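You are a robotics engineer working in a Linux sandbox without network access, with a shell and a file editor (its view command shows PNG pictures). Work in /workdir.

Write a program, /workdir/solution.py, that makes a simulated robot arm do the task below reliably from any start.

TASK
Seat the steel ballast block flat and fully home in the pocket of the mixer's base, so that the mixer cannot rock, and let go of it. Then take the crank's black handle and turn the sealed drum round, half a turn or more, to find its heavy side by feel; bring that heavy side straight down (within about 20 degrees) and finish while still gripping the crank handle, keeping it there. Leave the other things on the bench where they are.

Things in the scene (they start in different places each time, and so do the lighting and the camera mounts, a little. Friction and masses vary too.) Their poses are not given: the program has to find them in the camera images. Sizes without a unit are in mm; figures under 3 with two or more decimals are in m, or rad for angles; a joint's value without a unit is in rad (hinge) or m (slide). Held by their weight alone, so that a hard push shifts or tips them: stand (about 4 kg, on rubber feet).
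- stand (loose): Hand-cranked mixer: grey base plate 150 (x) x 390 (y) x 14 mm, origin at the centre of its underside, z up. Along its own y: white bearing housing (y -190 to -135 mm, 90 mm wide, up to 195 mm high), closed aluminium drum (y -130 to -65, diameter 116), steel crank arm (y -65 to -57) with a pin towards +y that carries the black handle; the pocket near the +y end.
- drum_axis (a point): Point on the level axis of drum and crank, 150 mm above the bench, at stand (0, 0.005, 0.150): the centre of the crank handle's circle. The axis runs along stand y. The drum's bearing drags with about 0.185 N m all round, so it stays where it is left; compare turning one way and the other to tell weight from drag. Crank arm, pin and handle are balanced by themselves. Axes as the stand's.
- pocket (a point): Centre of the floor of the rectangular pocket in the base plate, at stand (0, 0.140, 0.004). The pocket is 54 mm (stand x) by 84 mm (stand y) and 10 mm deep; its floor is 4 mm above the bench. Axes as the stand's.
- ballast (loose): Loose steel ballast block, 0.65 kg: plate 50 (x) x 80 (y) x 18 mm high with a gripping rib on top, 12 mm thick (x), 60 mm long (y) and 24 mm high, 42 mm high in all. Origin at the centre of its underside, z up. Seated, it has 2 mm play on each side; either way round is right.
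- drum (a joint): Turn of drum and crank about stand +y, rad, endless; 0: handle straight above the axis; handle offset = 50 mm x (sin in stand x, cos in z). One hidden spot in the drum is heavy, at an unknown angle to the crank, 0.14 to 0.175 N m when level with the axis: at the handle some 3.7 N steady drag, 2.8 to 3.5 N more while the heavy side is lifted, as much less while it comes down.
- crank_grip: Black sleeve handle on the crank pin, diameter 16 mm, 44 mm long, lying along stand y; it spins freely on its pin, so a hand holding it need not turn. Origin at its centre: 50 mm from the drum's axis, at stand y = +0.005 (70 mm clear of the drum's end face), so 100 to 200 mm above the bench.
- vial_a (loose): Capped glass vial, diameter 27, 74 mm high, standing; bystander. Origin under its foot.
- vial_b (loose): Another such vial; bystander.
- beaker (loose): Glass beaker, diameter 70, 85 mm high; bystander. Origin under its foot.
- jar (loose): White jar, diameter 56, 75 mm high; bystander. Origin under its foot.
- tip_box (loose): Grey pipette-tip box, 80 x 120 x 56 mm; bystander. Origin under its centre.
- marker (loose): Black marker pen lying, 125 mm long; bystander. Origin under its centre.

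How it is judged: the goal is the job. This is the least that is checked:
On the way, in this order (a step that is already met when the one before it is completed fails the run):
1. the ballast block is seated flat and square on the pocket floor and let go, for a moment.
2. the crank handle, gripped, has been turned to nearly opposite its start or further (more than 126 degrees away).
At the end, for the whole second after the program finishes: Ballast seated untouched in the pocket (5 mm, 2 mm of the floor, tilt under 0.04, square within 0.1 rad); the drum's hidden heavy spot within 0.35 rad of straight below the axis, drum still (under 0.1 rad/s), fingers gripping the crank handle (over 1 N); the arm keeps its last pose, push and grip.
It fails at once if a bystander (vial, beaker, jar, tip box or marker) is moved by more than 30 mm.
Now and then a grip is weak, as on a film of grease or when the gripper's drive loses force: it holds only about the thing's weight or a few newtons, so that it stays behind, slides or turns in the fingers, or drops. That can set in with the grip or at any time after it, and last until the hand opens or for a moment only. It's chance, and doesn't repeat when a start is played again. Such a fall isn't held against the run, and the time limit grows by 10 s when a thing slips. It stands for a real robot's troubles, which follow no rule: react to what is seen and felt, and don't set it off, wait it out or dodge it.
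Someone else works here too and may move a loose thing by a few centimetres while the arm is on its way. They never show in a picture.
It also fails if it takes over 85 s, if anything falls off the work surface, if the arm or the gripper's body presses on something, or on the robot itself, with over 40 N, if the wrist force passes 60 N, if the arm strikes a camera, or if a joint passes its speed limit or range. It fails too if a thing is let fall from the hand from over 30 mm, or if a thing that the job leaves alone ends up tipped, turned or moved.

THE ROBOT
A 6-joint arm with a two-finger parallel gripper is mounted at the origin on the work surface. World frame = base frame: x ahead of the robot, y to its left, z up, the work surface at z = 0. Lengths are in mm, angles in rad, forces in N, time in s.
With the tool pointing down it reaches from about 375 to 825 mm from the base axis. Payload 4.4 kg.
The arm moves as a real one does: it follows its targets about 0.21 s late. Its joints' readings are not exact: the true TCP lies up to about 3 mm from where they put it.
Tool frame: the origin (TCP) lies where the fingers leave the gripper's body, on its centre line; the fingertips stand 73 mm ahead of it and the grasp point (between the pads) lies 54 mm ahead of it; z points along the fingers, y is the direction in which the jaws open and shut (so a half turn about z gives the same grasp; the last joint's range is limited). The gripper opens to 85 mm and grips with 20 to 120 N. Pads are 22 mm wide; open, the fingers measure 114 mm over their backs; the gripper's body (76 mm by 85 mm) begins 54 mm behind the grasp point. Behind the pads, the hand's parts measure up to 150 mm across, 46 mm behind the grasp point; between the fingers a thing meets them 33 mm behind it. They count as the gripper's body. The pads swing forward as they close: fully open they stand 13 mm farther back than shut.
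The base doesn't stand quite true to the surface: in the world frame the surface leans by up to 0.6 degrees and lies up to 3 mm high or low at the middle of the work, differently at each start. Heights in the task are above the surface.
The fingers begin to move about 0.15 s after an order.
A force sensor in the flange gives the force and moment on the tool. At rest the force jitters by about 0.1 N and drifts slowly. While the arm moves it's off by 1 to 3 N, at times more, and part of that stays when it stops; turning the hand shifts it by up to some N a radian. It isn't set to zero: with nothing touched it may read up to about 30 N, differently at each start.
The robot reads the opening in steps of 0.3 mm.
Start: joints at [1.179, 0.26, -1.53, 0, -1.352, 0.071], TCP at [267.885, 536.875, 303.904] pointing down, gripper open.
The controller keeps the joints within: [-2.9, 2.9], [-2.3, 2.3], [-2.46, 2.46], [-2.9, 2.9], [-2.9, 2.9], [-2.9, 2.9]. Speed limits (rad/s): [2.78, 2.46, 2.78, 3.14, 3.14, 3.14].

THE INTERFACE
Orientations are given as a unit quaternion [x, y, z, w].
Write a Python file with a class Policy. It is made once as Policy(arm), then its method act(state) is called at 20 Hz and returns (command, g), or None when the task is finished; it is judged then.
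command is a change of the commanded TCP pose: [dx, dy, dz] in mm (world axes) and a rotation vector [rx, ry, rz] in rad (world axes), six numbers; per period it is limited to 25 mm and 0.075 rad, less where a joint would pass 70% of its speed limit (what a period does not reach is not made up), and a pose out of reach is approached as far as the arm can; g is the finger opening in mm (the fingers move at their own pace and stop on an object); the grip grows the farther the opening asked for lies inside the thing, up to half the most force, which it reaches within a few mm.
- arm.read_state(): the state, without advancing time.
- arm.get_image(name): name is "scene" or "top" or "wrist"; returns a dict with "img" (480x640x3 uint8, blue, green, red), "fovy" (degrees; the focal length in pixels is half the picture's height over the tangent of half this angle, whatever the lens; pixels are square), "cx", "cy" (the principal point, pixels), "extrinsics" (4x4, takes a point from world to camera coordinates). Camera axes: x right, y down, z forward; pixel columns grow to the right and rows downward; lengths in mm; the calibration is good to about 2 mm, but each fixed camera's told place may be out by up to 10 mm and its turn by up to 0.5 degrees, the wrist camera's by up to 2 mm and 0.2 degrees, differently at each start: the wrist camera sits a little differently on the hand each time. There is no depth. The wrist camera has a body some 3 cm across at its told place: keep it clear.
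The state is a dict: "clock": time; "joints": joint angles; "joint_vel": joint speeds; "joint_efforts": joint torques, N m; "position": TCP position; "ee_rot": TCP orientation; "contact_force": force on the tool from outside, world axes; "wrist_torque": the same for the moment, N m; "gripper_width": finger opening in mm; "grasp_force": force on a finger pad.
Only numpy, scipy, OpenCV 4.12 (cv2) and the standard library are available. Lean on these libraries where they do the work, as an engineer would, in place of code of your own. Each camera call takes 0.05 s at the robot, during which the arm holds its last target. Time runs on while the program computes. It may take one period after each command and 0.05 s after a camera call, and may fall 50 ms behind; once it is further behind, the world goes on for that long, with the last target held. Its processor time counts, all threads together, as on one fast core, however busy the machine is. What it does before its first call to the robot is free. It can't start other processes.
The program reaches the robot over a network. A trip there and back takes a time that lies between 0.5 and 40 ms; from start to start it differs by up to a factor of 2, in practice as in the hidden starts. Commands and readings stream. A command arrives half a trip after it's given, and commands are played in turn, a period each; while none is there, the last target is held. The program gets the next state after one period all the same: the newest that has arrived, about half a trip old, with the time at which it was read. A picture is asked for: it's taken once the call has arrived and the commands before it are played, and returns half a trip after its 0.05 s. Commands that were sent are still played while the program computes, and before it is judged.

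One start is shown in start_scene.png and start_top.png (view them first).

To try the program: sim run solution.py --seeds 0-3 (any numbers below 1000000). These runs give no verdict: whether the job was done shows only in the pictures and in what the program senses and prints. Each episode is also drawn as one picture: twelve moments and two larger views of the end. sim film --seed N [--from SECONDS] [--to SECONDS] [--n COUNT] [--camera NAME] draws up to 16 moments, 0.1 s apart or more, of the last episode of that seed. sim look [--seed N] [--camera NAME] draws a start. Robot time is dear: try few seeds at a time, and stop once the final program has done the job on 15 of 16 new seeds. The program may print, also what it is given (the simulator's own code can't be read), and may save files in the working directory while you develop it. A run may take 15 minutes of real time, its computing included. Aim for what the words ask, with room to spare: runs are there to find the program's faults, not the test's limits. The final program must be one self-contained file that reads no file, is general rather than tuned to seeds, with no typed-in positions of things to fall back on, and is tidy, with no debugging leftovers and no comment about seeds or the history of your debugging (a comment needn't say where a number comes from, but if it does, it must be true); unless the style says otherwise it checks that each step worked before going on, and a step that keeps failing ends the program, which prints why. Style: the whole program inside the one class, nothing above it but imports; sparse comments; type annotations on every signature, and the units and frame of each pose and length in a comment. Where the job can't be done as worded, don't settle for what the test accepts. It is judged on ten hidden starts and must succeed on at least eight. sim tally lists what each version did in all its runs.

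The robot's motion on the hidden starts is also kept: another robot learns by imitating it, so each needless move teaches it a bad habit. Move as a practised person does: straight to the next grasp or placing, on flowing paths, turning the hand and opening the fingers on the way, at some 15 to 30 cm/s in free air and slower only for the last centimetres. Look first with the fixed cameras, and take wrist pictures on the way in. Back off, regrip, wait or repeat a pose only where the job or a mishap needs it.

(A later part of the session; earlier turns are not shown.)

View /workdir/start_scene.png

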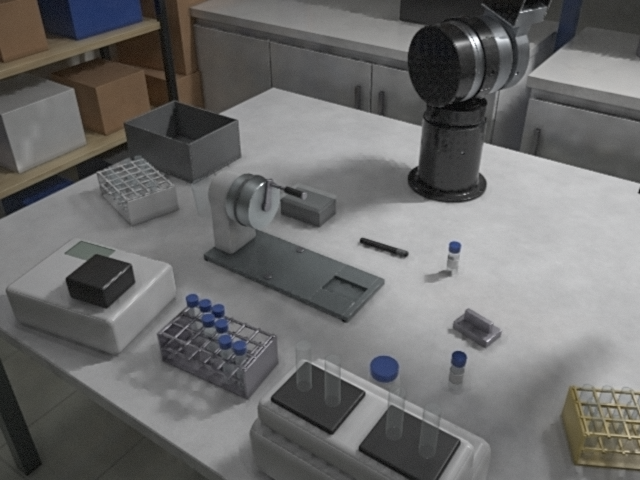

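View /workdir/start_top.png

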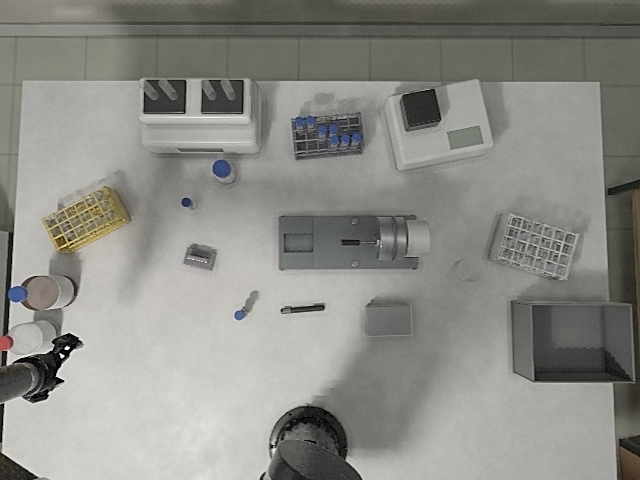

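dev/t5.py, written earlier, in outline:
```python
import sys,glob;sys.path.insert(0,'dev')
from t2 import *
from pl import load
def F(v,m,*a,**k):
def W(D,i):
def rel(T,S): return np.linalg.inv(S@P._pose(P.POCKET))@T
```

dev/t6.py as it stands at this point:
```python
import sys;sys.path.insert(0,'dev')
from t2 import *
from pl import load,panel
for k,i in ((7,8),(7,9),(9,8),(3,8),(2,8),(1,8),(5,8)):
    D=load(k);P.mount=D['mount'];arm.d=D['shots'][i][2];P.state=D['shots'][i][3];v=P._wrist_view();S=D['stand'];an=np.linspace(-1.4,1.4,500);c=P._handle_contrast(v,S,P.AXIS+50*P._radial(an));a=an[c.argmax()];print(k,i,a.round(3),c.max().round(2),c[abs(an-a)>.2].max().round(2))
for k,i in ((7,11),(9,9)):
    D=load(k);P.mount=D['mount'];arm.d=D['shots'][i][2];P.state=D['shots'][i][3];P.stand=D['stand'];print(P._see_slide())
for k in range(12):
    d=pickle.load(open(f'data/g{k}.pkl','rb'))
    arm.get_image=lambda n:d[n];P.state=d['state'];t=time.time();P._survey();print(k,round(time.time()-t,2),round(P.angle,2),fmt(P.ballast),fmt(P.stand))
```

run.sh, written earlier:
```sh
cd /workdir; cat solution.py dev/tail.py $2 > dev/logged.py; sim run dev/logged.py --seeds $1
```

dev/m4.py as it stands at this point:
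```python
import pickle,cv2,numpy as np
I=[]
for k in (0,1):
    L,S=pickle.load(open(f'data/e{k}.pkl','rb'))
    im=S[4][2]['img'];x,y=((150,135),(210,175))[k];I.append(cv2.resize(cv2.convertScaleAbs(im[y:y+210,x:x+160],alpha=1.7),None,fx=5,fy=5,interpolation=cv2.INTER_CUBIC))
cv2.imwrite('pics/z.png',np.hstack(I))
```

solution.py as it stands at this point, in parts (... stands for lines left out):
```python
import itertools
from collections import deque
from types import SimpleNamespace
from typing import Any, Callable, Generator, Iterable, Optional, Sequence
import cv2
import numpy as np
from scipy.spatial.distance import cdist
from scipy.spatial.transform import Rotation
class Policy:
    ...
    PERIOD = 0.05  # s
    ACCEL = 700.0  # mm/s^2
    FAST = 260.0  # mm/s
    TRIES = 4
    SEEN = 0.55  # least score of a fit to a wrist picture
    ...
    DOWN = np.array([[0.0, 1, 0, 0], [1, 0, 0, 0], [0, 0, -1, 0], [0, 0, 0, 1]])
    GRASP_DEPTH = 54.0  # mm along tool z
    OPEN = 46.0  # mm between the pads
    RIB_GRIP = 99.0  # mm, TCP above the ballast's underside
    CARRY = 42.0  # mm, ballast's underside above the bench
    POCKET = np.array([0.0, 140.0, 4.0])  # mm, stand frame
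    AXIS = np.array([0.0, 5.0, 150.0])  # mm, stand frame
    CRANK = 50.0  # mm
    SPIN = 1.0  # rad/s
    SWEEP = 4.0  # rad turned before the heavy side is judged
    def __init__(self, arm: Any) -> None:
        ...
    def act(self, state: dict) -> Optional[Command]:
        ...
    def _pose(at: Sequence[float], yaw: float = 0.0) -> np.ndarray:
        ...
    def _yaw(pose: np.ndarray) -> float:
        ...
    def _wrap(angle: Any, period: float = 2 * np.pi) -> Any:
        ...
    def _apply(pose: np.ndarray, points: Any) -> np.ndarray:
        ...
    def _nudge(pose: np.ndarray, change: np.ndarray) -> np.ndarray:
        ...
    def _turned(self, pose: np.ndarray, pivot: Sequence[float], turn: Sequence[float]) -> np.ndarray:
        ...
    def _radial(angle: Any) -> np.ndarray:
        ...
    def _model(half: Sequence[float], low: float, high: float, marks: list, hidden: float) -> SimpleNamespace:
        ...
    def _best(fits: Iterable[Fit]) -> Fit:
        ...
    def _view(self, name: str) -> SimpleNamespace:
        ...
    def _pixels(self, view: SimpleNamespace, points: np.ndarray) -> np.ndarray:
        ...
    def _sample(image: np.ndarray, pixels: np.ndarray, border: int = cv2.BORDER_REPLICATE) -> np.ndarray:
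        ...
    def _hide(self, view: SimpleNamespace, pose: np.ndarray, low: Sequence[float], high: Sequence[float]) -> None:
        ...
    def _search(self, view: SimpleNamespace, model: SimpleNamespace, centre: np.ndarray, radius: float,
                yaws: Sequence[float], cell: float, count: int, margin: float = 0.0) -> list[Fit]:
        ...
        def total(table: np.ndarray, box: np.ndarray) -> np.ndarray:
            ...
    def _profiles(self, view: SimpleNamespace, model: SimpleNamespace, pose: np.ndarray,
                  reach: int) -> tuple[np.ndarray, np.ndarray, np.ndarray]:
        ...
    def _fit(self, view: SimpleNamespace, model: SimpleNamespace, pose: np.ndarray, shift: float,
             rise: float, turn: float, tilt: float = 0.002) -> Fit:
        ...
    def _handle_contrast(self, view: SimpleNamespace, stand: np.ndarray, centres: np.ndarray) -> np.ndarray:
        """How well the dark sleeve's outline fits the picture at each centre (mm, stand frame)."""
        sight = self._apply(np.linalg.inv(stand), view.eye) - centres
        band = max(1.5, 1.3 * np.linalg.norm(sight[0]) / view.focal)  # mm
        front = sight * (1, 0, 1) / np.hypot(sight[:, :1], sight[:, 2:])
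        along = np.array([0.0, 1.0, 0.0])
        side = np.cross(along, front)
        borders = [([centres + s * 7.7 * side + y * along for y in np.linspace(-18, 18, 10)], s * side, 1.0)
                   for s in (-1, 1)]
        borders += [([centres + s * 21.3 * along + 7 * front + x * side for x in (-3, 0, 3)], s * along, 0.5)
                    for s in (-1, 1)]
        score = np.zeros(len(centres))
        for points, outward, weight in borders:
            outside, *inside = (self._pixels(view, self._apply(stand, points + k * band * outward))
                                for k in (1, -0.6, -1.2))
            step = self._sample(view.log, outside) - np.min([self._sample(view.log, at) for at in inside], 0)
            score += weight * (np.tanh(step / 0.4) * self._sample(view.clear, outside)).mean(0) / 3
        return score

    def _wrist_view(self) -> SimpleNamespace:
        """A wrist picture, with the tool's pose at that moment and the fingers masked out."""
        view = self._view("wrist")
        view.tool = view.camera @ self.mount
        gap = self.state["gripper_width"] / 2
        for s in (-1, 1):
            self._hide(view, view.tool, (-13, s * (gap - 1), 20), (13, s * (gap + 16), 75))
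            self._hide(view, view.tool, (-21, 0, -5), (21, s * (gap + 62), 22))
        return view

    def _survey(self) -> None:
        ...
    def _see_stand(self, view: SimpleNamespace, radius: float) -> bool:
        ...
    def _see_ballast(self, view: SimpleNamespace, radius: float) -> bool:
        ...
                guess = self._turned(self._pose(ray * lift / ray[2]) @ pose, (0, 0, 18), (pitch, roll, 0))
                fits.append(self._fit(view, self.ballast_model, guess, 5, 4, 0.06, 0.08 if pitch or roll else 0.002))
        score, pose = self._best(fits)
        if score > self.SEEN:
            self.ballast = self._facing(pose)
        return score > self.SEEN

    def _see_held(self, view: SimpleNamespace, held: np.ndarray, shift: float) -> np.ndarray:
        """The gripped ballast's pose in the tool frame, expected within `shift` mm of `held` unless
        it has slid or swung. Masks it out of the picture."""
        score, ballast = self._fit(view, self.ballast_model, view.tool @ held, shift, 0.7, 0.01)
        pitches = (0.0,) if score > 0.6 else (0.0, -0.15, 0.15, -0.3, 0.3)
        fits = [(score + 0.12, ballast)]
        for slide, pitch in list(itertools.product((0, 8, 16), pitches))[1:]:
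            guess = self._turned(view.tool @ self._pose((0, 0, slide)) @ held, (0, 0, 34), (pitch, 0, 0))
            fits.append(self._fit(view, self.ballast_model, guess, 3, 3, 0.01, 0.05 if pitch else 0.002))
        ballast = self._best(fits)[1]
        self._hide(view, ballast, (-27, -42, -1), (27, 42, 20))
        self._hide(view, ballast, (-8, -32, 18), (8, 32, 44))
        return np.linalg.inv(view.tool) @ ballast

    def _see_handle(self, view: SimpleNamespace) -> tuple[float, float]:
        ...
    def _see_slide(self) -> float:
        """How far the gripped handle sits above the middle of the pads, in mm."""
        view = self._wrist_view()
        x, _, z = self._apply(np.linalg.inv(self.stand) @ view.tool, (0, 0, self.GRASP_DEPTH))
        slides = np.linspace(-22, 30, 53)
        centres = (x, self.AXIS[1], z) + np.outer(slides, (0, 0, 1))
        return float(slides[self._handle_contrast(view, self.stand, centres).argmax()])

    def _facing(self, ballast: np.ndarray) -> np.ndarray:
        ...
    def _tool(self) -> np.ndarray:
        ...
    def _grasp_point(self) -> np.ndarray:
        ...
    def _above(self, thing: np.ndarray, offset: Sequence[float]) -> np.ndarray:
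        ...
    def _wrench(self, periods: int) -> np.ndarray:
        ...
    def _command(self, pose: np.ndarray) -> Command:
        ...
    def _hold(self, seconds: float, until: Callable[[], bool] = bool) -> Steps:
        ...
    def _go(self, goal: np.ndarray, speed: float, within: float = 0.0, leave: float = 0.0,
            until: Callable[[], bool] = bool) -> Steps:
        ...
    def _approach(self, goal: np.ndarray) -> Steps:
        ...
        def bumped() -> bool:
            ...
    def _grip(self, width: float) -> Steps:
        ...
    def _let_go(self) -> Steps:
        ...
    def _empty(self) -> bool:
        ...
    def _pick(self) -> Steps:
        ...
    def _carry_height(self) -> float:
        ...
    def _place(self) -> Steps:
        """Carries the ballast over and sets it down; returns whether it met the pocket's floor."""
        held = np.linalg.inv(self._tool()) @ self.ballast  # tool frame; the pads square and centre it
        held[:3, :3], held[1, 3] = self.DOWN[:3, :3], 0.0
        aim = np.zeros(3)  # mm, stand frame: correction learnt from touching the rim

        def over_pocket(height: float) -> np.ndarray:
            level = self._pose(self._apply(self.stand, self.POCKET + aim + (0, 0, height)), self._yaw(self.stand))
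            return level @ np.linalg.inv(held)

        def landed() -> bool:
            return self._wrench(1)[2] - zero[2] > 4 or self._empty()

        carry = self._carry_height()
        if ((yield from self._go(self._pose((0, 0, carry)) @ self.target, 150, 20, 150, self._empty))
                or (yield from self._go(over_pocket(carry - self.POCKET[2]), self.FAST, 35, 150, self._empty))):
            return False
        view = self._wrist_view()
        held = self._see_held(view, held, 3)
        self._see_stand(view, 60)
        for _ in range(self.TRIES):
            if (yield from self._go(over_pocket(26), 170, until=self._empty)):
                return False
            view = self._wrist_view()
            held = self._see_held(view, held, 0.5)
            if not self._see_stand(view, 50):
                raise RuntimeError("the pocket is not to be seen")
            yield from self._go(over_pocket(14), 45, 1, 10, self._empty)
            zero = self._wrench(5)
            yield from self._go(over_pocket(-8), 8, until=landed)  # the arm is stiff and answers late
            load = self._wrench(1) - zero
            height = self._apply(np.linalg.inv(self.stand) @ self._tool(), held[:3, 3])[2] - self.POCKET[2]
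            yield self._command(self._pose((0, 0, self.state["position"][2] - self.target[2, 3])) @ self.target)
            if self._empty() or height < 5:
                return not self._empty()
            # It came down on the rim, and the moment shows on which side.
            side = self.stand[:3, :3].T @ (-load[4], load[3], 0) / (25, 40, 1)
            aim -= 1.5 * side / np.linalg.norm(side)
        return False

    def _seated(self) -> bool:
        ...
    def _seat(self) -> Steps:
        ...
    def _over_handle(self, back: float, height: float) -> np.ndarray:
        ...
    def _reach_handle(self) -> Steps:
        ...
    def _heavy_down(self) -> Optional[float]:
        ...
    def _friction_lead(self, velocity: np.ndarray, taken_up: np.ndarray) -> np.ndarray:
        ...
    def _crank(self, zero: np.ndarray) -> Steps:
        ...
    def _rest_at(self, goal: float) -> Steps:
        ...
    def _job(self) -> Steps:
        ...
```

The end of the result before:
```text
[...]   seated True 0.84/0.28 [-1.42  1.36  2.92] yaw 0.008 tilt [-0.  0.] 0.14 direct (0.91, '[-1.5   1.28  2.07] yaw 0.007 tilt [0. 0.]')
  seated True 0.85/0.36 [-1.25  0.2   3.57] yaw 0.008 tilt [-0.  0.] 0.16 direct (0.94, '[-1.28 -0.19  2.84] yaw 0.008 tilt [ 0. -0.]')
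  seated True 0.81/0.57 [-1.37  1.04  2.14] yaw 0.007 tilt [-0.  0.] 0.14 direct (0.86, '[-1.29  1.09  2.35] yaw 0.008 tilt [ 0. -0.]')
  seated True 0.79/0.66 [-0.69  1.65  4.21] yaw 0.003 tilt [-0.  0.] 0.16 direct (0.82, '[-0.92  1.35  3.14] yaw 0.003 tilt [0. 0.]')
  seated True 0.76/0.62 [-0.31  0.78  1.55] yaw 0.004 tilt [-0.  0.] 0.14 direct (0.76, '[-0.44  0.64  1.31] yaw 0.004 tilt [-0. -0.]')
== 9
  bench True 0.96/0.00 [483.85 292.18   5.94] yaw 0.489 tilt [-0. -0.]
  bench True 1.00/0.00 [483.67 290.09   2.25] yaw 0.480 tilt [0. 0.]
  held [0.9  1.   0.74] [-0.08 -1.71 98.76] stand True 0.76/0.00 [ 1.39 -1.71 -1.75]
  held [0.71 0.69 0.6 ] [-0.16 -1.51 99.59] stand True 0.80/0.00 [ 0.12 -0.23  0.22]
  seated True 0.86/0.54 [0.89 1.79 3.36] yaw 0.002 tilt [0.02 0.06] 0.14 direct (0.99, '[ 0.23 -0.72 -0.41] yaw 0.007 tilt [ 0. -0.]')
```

```bash
cd /workdir; python3 - <<'E'
s=open('solution.py').read()
def rep(a,b):
    global s
    assert a in s,a
    s=s.replace(a,b)
def cut(a,b,new):
    global s
    i=s.index(a);j=s.index(b,i) if b else len(s);s=s[:i]+new+s[j:]
cut("    def _see_held","        self._hide(view, ballast, (-27",'''    def _see_held(self, view: SimpleNamespace, gripped: np.ndarray) -> np.ndarray:
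        """The ballast's pose in the tool frame, which is `gripped` unless it has slid or swung since.
        Masks it out of the picture."""
        def guess(slide: float, pitch: float) -> np.ndarray:
            return self._turned(view.tool @ self._pose((0, 0, slide)) @ gripped, (0, 0, 34), (pitch, 0, 0))

        score, ballast = self._fit(view, self.ballast_model, guess(0, 0), 0.2, 0.5, 0.004)
        fits = [(score + 0.08, ballast)]
        fits += [self._fit(view, self.ballast_model, guess(slide, 0), 0.2, 1, 0.004) for slide in range(4, 21, 3)]
        if self._best(fits)[0] < 0.62:
            fits += [self._fit(view, self.ballast_model, guess(slide, pitch), 3, 3, 0.01, 0.05)
                     for slide in (0, 8, 16) for pitch in (-0.3, -0.15, 0.15, 0.3)]
        ballast = self._best(fits)[1]
''')
cut("        held = np.linalg.inv(self._tool()) @ self.ballast","        aim = np.zeros(3)",'''        view = self._wrist_view()
        gripped = np.linalg.inv(view.tool) @ self.ballast  # tool frame; the pads square and centre it
        gripped[:3, :3], gripped[1, 3] = self.DOWN[:3, :3], 0.0
        ballast = self._fit(view, self.ballast_model, view.tool @ gripped, 3, 0.5, 0.01)[1]
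        held = gripped = np.linalg.inv(view.tool) @ ballast
''')
rep("self._see_held(view, held, 3)","self._see_held(view, gripped)");rep("self._see_held(view, held, 0.5)","self._see_held(view, gripped)")
open('solution.py','w').write(s)
E
cat > dev/t7.py <<'E'
import sys;sys.argv=sys.argv[:1];sys.path.insert(0,'dev')
from t5 import *
for k in (1,2,3,5,6,7,8,9):
    D=load(k);P.mount=D['mount'];g=P.DOWN.copy();g[:3,3]=0,0,98.5;v=W(D,5);g=np.linalg.inv(v.tool)@of(v,P.ballast_model,v.tool@g,3,.5,.01)[1]
    for sl in (0,5,12):
        t=time.time();h=P._see_held(W(D,6),P._pose((0,0,-sl))@g);print(k,sl,h[:3,3]-g[:3,3],np.array([f[0] for f in fits]),round(time.time()-t,3))
I=[]
for k,i in ((7,8),(7,11),(3,8)):
    D=load(k);v=W(D,i);I.append(np.uint8(D['shots'][i][2]['img']*(1.2+0*v.clear[...,None])*np.stack([v.clear*.6+.4,v.clear*.6+.4,v.clear*0+1],-1)+(1-v.clear[...,None])*(0,0,50)))
cv2.imwrite('pics/z.png',np.hstack(I))
E
OMP_NUM_THREADS=1 python3 dev/t7.py
```

View /workdir/pics/z.png

```text
1 0 [ 0.34 -0.05 -0.83] [0.8  0.75 0.59 0.39 0.48 0.39 0.44] 0.027
1 5 [ 0.75  0.72 -4.6 ] [0.74 0.73 0.81 0.6  0.55 0.36 0.44] 0.026
1 12 [ 1.13  0.79 -5.55] [0.54 0.89 0.84 0.83 0.82 0.75 0.59] 0.023
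2 0 [ 0.05 -0.1  -0.59] [0.84 0.7  0.65 0.34 0.51 0.47 0.47] 0.028
2 5 [ 0.53  0.05 -2.07] [0.7  0.83 0.7  0.66 0.42 0.43 0.44] 0.025
2 12 [ 0.15 -0.07 -0.82] [0.18 0.39 0.76 0.78 0.83 0.7  0.65] 0.025
3 0 [ 0.26  0.16 -0.42] [0.87 0.79 0.77 0.43 0.55 0.64 0.58] 0.021
3 5 [-0.24 -0.1   1.23] [0.75 0.81 0.84 0.79 0.78 0.5  0.49] 0.021
3 12 [ 0.49  0.1  -1.38] [0.4  0.77 0.79 0.84 0.78 0.79 0.77] 0.021
5 0 [-0.03 -0.11 -0.48] [0.68 0.63 0.61 0.49 0.53 0.51 0.5 ] 0.023
5 5 [ 0.69  0.63 -4.55] [0.8  0.68 0.67 0.51 0.59 0.52 0.53] 0.023
5 12 [ 1.1   0.74 -5.72] [0.39 0.83 0.78 0.78 0.71 0.63 0.61] 0.024
6 0 [-0.03  0.08  0.43] [0.8  0.81 0.76 0.71 0.33 0.37 0.39] 0.021
6 5 [-0.54 -0.08  2.66] [0.61 0.78 0.8  0.81 0.69 0.35 0.34] 0.021
6 12 [-0.48 -0.1   2.36] [0.52 0.48 0.57 0.74 0.8  0.81 0.76] 0.021
7 0 [ 0.04 -0.12 -0.22] [0.86 0.84 0.74 0.63 0.62 0.58 0.52] 0.022
7 5 [ 0.68  0.36 -4.44] [0.83 0.85 0.87 0.83 0.77 0.55 0.6 ] 0.021
7 12 [ 0.29  0.17 -1.36] [0.47 0.69 0.83 0.86 0.85 0.84 0.74] 0.02
8 0 [-0.02  0.07 -0.26] [0.78 0.65 0.66 0.55 0.36 0.45 0.45] 0.022
8 5 [ 0.42  0.09 -1.63] [0.66 0.79 0.78 0.7  0.64 0.33 0.38] 0.021
8 12 [ 0.39  0.11 -1.75] [0.31 0.6  0.75 0.81 0.79 0.65 0.66] 0.022
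9 0 [ 0.3   0.25 -0.39] [0.71 0.69 0.74 0.7  0.48 0.49 0.49] 0.023
9 5 [ 0.44  0.21 -1.05] [0.67 0.78 0.72 0.76 0.69 0.44 0.53] 0.021
9 12 [ 0.4   0.28 -1.09] [0.39 0.31 0.72 0.76 0.72 0.69 0.74] 0.021
```

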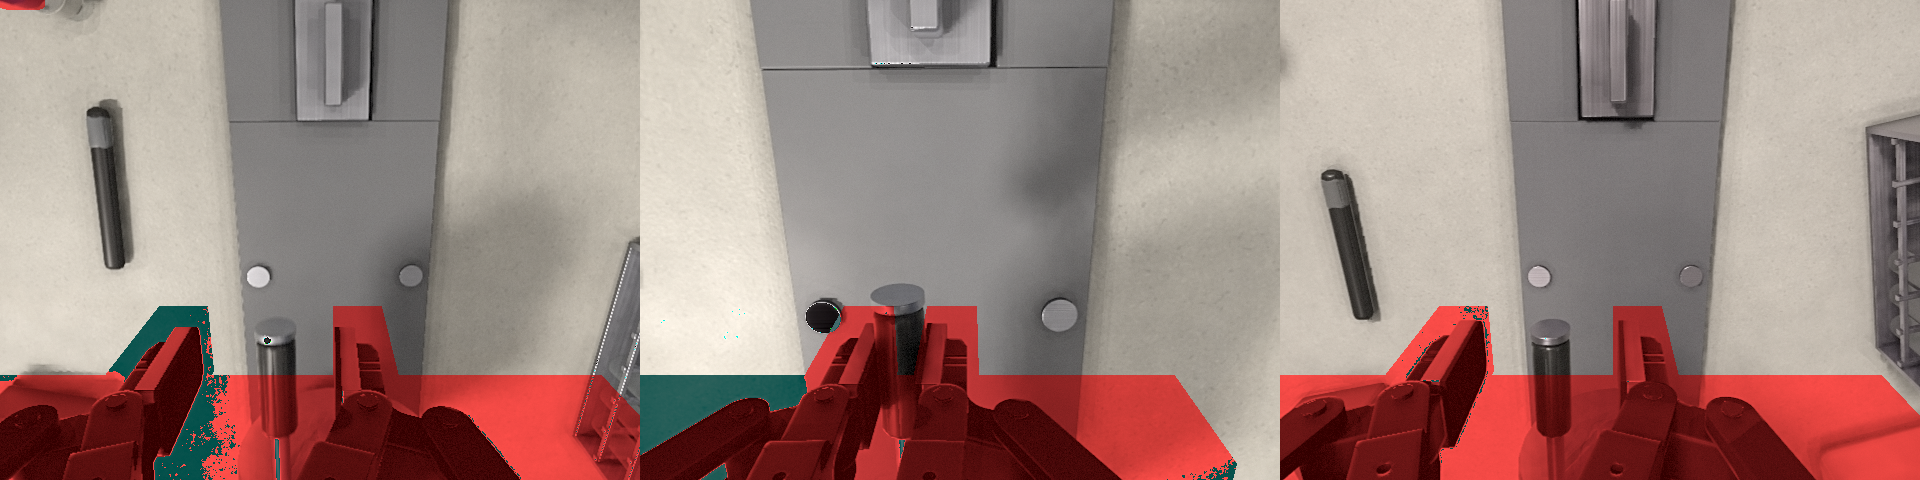

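```bash
cd /workdir; python3 - <<'E'
s=open('solution.py').read()
def rep(a,b):
    global s
    assert a in s,a
    s=s.replace(a,b)
rep("(-13, s * (gap - 1), 20), (13, s * (gap + 16), 75)","(-11, s * gap, 20), (11, s * (gap + 16), 71)")
rep("(-21, 0, -5), (21, s * (gap + 62), 22)","(-20, s * (gap - 3), -5), (20, s * (gap + 62), 22)")
rep("over_pocket(14), 45, 1, 10","over_pocket(14 + abs(held[2, 3] - gripped[2, 3]) / 2), 45, 1, 10")
open('solution.py','w').write(s)
E
export OMP_NUM_THREADS=1; python3 dev/t6.py | head -9;  python3 dev/t7.py | cut -c1-32 | paste - - -
```

```text
7 8 -0.469 0.51 0.29
7 9 -0.121 0.64 0.25
9 8 -0.008 0.91 0.22
3 8 -0.603 0.95 0.21
2 8 0.603 0.66 0.2
1 8 0.317 0.9 0.27
5 8 0.328 0.83 0.29
-7.0
-6.0
1 0 [ 0.35 -0.07 -0.87] [0.81 0.	1 5 [ 0.75  0.75 -4.56] [0.76 0.	1 12 [ 1.13  0.79 -5.51] [0.58 0
2 0 [ 0.05 -0.08 -0.57] [0.83 0.	2 5 [ 0.75  0.44 -4.21] [0.8  0.	2 12 [ 0.15 -0.06 -0.8 ] [0.24 0
3 0 [ 0.27  0.16 -0.44] [0.88 0.	3 5 [-0.23 -0.11  1.16] [0.76 0.	3 12 [ 0.49  0.17 -1.41] [0.4  0
5 0 [-0.11 -0.13 -0.17] [0.7  0.	5 5 [ 0.7   0.65 -4.57] [0.8  0.	5 12 [ 1.1   0.72 -5.75] [0.39 0
6 0 [-0.03  0.15  0.45] [0.79 0.	6 5 [-0.56 -0.07  2.22] [0.61 0.	6 12 [-0.43  0.05  1.64] [0.31 0
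7 0 [-0.06 -0.15  0.06] [0.85 0.	7 5 [-0.22 -0.21  0.77] [0.71 0.	7 12 [ 0.28  0.18 -1.31] [0.34 0
8 0 [-0.12 -0.08  0.03] [0.77 0.	8 5 [-0.26 -0.11  0.71] [0.68 0.	8 12 [ 0.38  0.17 -1.6 ] [0.24 0
9 0 [-0.26  0.08  0.66] [0.75 0.	9 5 [-0.23  0.08  0.45] [0.69 0.	9 12 [ 0.4   0.25 -1.18] [0.31 0
```

```bash
cd /workdir; python3 - <<'E'
s=open('solution.py').read()
a='''        borders += [([centres + s * 21.3 * along + 7 * front + x * side for x in (-3, 0, 3)], s * along, 0.5)
                    for s in (-1, 1)]
'''
assert a in s
s=s.replace(a,'''        borders += [([centres + y * along + 8 * front + x * side for x in (-3, 0, 3)], np.sign(y) * along, 0.5)
                    for y in (-19.5, 22.5)]
''')
open('solution.py','w').write(s)
E
export OMP_NUM_THREADS=1; python3 dev/t6.py | head -9; bash dev/run.sh 7-10
```

```text
7 8 -0.502 0.59 0.31
7 9 -0.126 0.72 0.26
9 8 -0.003 0.93 0.25
3 8 -0.586 0.95 0.2
2 8 0.598 0.76 0.22
1 8 0.311 0.93 0.29
5 8 0.323 0.9 0.3
-7.0
-5.0
seed 7: ran (22.85 s, 0.31 s of it while the program computed)
  peaks (forces smoothed over 0.04 s; joint_speed as a share of its limit): {'wrist_N': 24.62, 'joint_speed': 0.44}
  printed:
    log 13
     1.73 ballast True 0.93 [461.53088083 355.54171984   2.73799376] yaw 0.459 tilt [-0.00037129 -0.00021301]
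     2.27 ballast True 0.92 [461.07 356.32   2.58] yaw 0.449 tilt [ 0. -0.]
     3.50 pick True 10.374 61
     3.50 carry 42.0 135.0
     5.03 held 0.76 (array([ 1.06, -0.54, 98.2 ]), array([ 0.,  0., -0.]))
     5.03 stand True 0.81 [609.51 124.62   8.91] -0.173
     5.47 held 0.77 (array([ 1.24, -0.76, 97.69]), array([ 0.,  0., -0.]))
     5.47 stand True 0.81 [610.4  123.9    6.88] -0.172
     7.35 held 0.89 (array([ 1.09, -0.17, 97.14]), array([ 0.01, -0.  ,  0.  ]))
     7.35 stand True 0.79 [610.52 124.05   6.69] -0.170
     9.98 place True [-1.15 -1.19 97.29]
    11.03 stand True 0.92 [610.54 123.81   6.59] -0.168
    11.03 seated True 0.87 [-1.4  -0.74  0.64] yaw 0.002 tilt [ 0. -0.]
    11.76 handle 0.38 -> 0.42 contrast 0.90 stand 1.08
    13.19 crank from [-1.    0.94  1.   -1.  ] 0.42 13.923000000000002
    21.39 slide -6.0
    21.52 crank True 3.11 grip 60 maxF [17.5  17.09 24.23]
    21.52   drag 4.32 W 3.04 res 0.48 err 0.025
seed 8: ran (19.69 s, 0.29 s of it while the program computed)
  peaks (forces smoothed over 0.04 s; joint_speed as a share of its limit): {'wrist_N': 30.79, 'joint_speed': 0.28}; upsets: ['ballast was moved 16 mm at 1.9 s']
  printed:
    log 12
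     2.04 ballast True 0.92 [532.63437007 325.68981658  -1.20779445] yaw -0.171 tilt [ 0.00040891 -0.00029139]
     2.58 ballast True 1.04 [532.12 327.16  -1.02] yaw -0.178 tilt [ 0. -0.]
     3.88 pick True 10.374 61
     3.88 carry 42.0 121.0
     5.12 held 0.96 (array([ 0.97, -1.04, 97.94]), array([-0.01,  0.  , -0.  ]))
     5.12 stand True 0.84 [539.13 134.38   3.4 ] 0.180
     5.58 held 0.84 (array([ 0.88, -1.1 , 97.92]), array([-0.,  0., -0.]))
     5.58 stand True 0.92 [539.   134.46   3.27] 0.166
     8.02 place True [ 1.11 -0.91 98.7 ]
     9.02 stand True 0.92 [539.52 134.39   4.1 ] 0.166
     9.02 seated True 1.01 [-0.    0.38  3.18] yaw 0.008 tilt [-0.  0.]
     9.76 handle -0.57 -> -0.51 contrast 0.60 stand 1.02
    11.15 crank from [-0.99  0.97  1.   -1.  ] -0.51 13.923000000000002
    18.20 slide -9.0
    18.35 crank True 3.13 grip 60 maxF [ 9.77 14.21 28.22]
    18.35   drag 4.15 W 2.80 res 0.43 err -0.056
seed 9: ran (34.66 s, 0.24 s of it while the program computed)
  peaks (forces smoothed over 0.04 s; joint_speed as a share of its limit): {'wrist_N': 28.87, 'joint_speed': 0.44}; upsets: ['ballast was moved 22 mm at 1.7 s']
  printed:
    log 10
     1.82 ballast True 0.77 [488.16067327 352.65381647   0.88229662] yaw 0.589 tilt [-0.00049431 -0.00029601]
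     2.40 ballast True 0.73 [487.77 352.2   -1.27] yaw 0.602 tilt [0. 0.]
     3.68 pick True 10.374 62
     3.68 carry 42.0 137.0
     5.42 held 0.90 (array([-0.4 ,  0.65, 98.57]), array([ 0.01, -0.  , -0.  ]))
     5.42 stand True 0.72 [584.8   39.14   3.22] 0.167
     5.90 held 0.81 (array([-0.41,  0.62, 98.76]), array([ 0.01, -0.  , -0.  ]))
     5.90 stand True 0.85 [585.34  38.26   3.61] 0.163
     8.57 place True [-0.31  0.72 97.91]
     9.57 stand True 0.81 [585.31  37.83   4.35] 0.164
     9.57 seated True 0.81 [ 0.19 -0.5  -0.29] yaw -0.006 tilt [ 0. -0.]
    10.31 handle -0.62 -> -0.62 contrast 0.69 stand 0.99
    11.69 crank from [-1.    0.98  1.   -0.99] -0.62 14.469000000000001
    18.49 slide -14.0
    18.49 crank False 3.35 grip 60 maxF [13.21 13.38 28.72]
    18.49   drag 4.15 W 2.94 res 0.42 err -0.012
    19.18 handle 3.35 -> 3.33 contrast 0.68 stand 0.99
    20.61 crank from [-0.22  1.    0.98 -1.  ] 3.33 14.469000000000001
    21.66 slide -12.0
    21.66 crank False 3.4 grip 59 maxF [ 3.67  7.31 19.98]
    21.66   drag 4.15 W 2.94 res 0.42 err 0.040
    22.33 handle 3.40 -> 3.39 contrast 0.69 stand 1.01
    23.77 crank from [-0.98  1.    0.98 -1.  ] 3.39 14.469000000000001
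    24.82 slide -14.0
    24.82 crank False 3.35 grip 60 maxF [ 7.03 16.76 21.02]
    24.82   drag 4.15 W 2.94 res 0.42 err -0.011
    25.49 handle 3.35 -> 3.32 contrast 0.62 stand 0.72
    26.93 crank from [-0.74  0.98  1.   -1.  ] 3.32 14.469000000000001
    27.93 slide -15.0
    27.93 crank False 3.4 grip 60 maxF [ 5.85  4.52 28.38]
    27.93   drag 4.12 W 2.91 res 0.45 err 0.031
    28.61 handle 3.40 -> 3.38 contrast 0.74 stand 0.31
    29.59 stand True 0.96 [596.22  43.46   3.38] 0.141
    30.38 handle 3.40 -> 3.56 contrast 0.83 stand 0.98
    31.70 crank from [-0.98  1.    1.   -1.  ] 3.56 14.469000000000001
    33.20 slide -4.0
    33.33 crank True 3.35 grip 60 maxF [11.    5.17 14.16]
    33.33   drag 4.14 W 2.93 res 0.49 err -0.034
seed 10: ran (45.57 s, 0.27 s of it while the program computed)
  peaks (forces smoothed over 0.04 s; joint_speed as a share of its limit): {'wrist_N': 34.36, 'joint_speed': 0.39}
  printed:
    log 11
     1.96 ballast True 1.01 [483.78614217 291.44535955   4.53874941] yaw 0.483 tilt [-0.00062009 -0.00015625]
     2.44 ballast True 0.97 [483.69 289.87   1.76] yaw 0.479 tilt [0. 0.]
     3.73 pick True 10.374 63
     3.73 carry 42.0 127.0
     5.37 held 0.92 (array([ 0.05, -1.77, 98.84]), array([ 0.01, -0.  , -0.  ]))
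     5.37 stand True 0.82 [642.62  23.62   0.32] -0.209
     5.90 held 0.88 (array([-0.27, -1.54, 99.32]), array([ 0.01, -0.  , -0.  ]))
     5.90 stand True 0.85 [641.74  25.46   3.58] -0.211
     8.39 place True [ 1.8   0.43 99.18]
     9.44 stand True 0.92 [641.78  25.9    3.22] -0.216
     9.44 seated True 0.98 [ 0.   -1.25 -1.27] yaw 0.000 tilt [ 0. -0.]
    10.18 handle -0.01 -> -0.01 contrast 0.93 stand 1.06
    11.61 crank from [-1.    0.96  0.92 -1.  ] -0.01 14.196
    12.76 crank False 0.71 grip 65 maxF [ 4.57 10.66 34.39]
    13.46 handle 0.71 -> 1.06 contrast 0.57 stand 0.30
    14.45 stand True 1.01 [655.56  23.75   1.98] -0.254
    15.23 handle 0.71 -> 0.78 contrast 0.75 stand 1.01
    16.67 crank from [-1.    0.97  0.95 -1.  ] 0.78 14.196
    20.72 crank False 4.27 grip 61 maxF [16.79 19.03 21.86]
    20.72   drag 7.03 W 5.15 res 0.64 err 2.065
    21.22 handle 4.27 -> 4.17 contrast 0.59 stand 0.03
    22.21 stand False 0.47 [655.56  23.75   1.98] -0.254
    23.04 handle 4.27 -> 4.16 contrast 0.55 stand 0.13
    24.12 stand False 0.47 [655.56  23.75   1.98] -0.254
    24.97 handle 4.27 -> 4.16 contrast 0.59 stand 0.14
    26.05 stand False 0.48 [655.56  23.75   1.98] -0.254
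    26.83 handle 4.27 -> 4.15 contrast 0.58 stand 0.11
    27.93 stand False 0.48 [655.56  23.75   1.98] -0.254
    29.16 handle 4.27 -> 4.14 contrast 0.63 stand 0.10
    30.19 stand False 0.49 [655.56  23.75   1.98] -0.254
    31.03 handle 4.27 -> 4.15 contrast 0.57 stand 0.13
    32.12 stand False 0.47 [655.56  23.75   1.98] -0.254
    32.95 handle 4.27 -> 4.16 contrast 0.58 stand 0.14
    34.04 stand False 0.48 [655.56  23.75   1.98] -0.254
    34.83 handle 4.27 -> 4.16 contrast 0.56 stand 0.12
    35.91 stand False 0.48 [655.56  23.75   1.98] -0.254
    37.15 handle 4.27 -> 4.14 contrast 0.64 stand 0.10
    38.18 stand False 0.48 [655.56  23.75   1.98] -0.254
    39.02 handle 4.27 -> 4.16 contrast 0.57 stand 0.12
    40.11 stand False 0.48 [655.56  23.75   1.98] -0.254
    40.94 handle 4.27 -> 4.15 contrast 0.58 stand 0.13
    42.02 stand False 0.48 [655.56  23.75   1.98] -0.254
    42.82 handle 4.27 -> 4.15 contrast 0.56 stand 0.11
    43.90 stand False 0.48 [655.56  23.75   1.98] -0.254
    Stopped at 44.2 s: the crank could not be held and turned
seed 7 drawn, picture: /workdir/pics/film_29_7.png
seed 8 drawn, picture: /workdir/pics/film_29_8.png
seed 9 drawn, picture: /workdir/pics/film_29_9.png
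seed 10 drawn, picture: /workdir/pics/film_29_10.png
4 run
```

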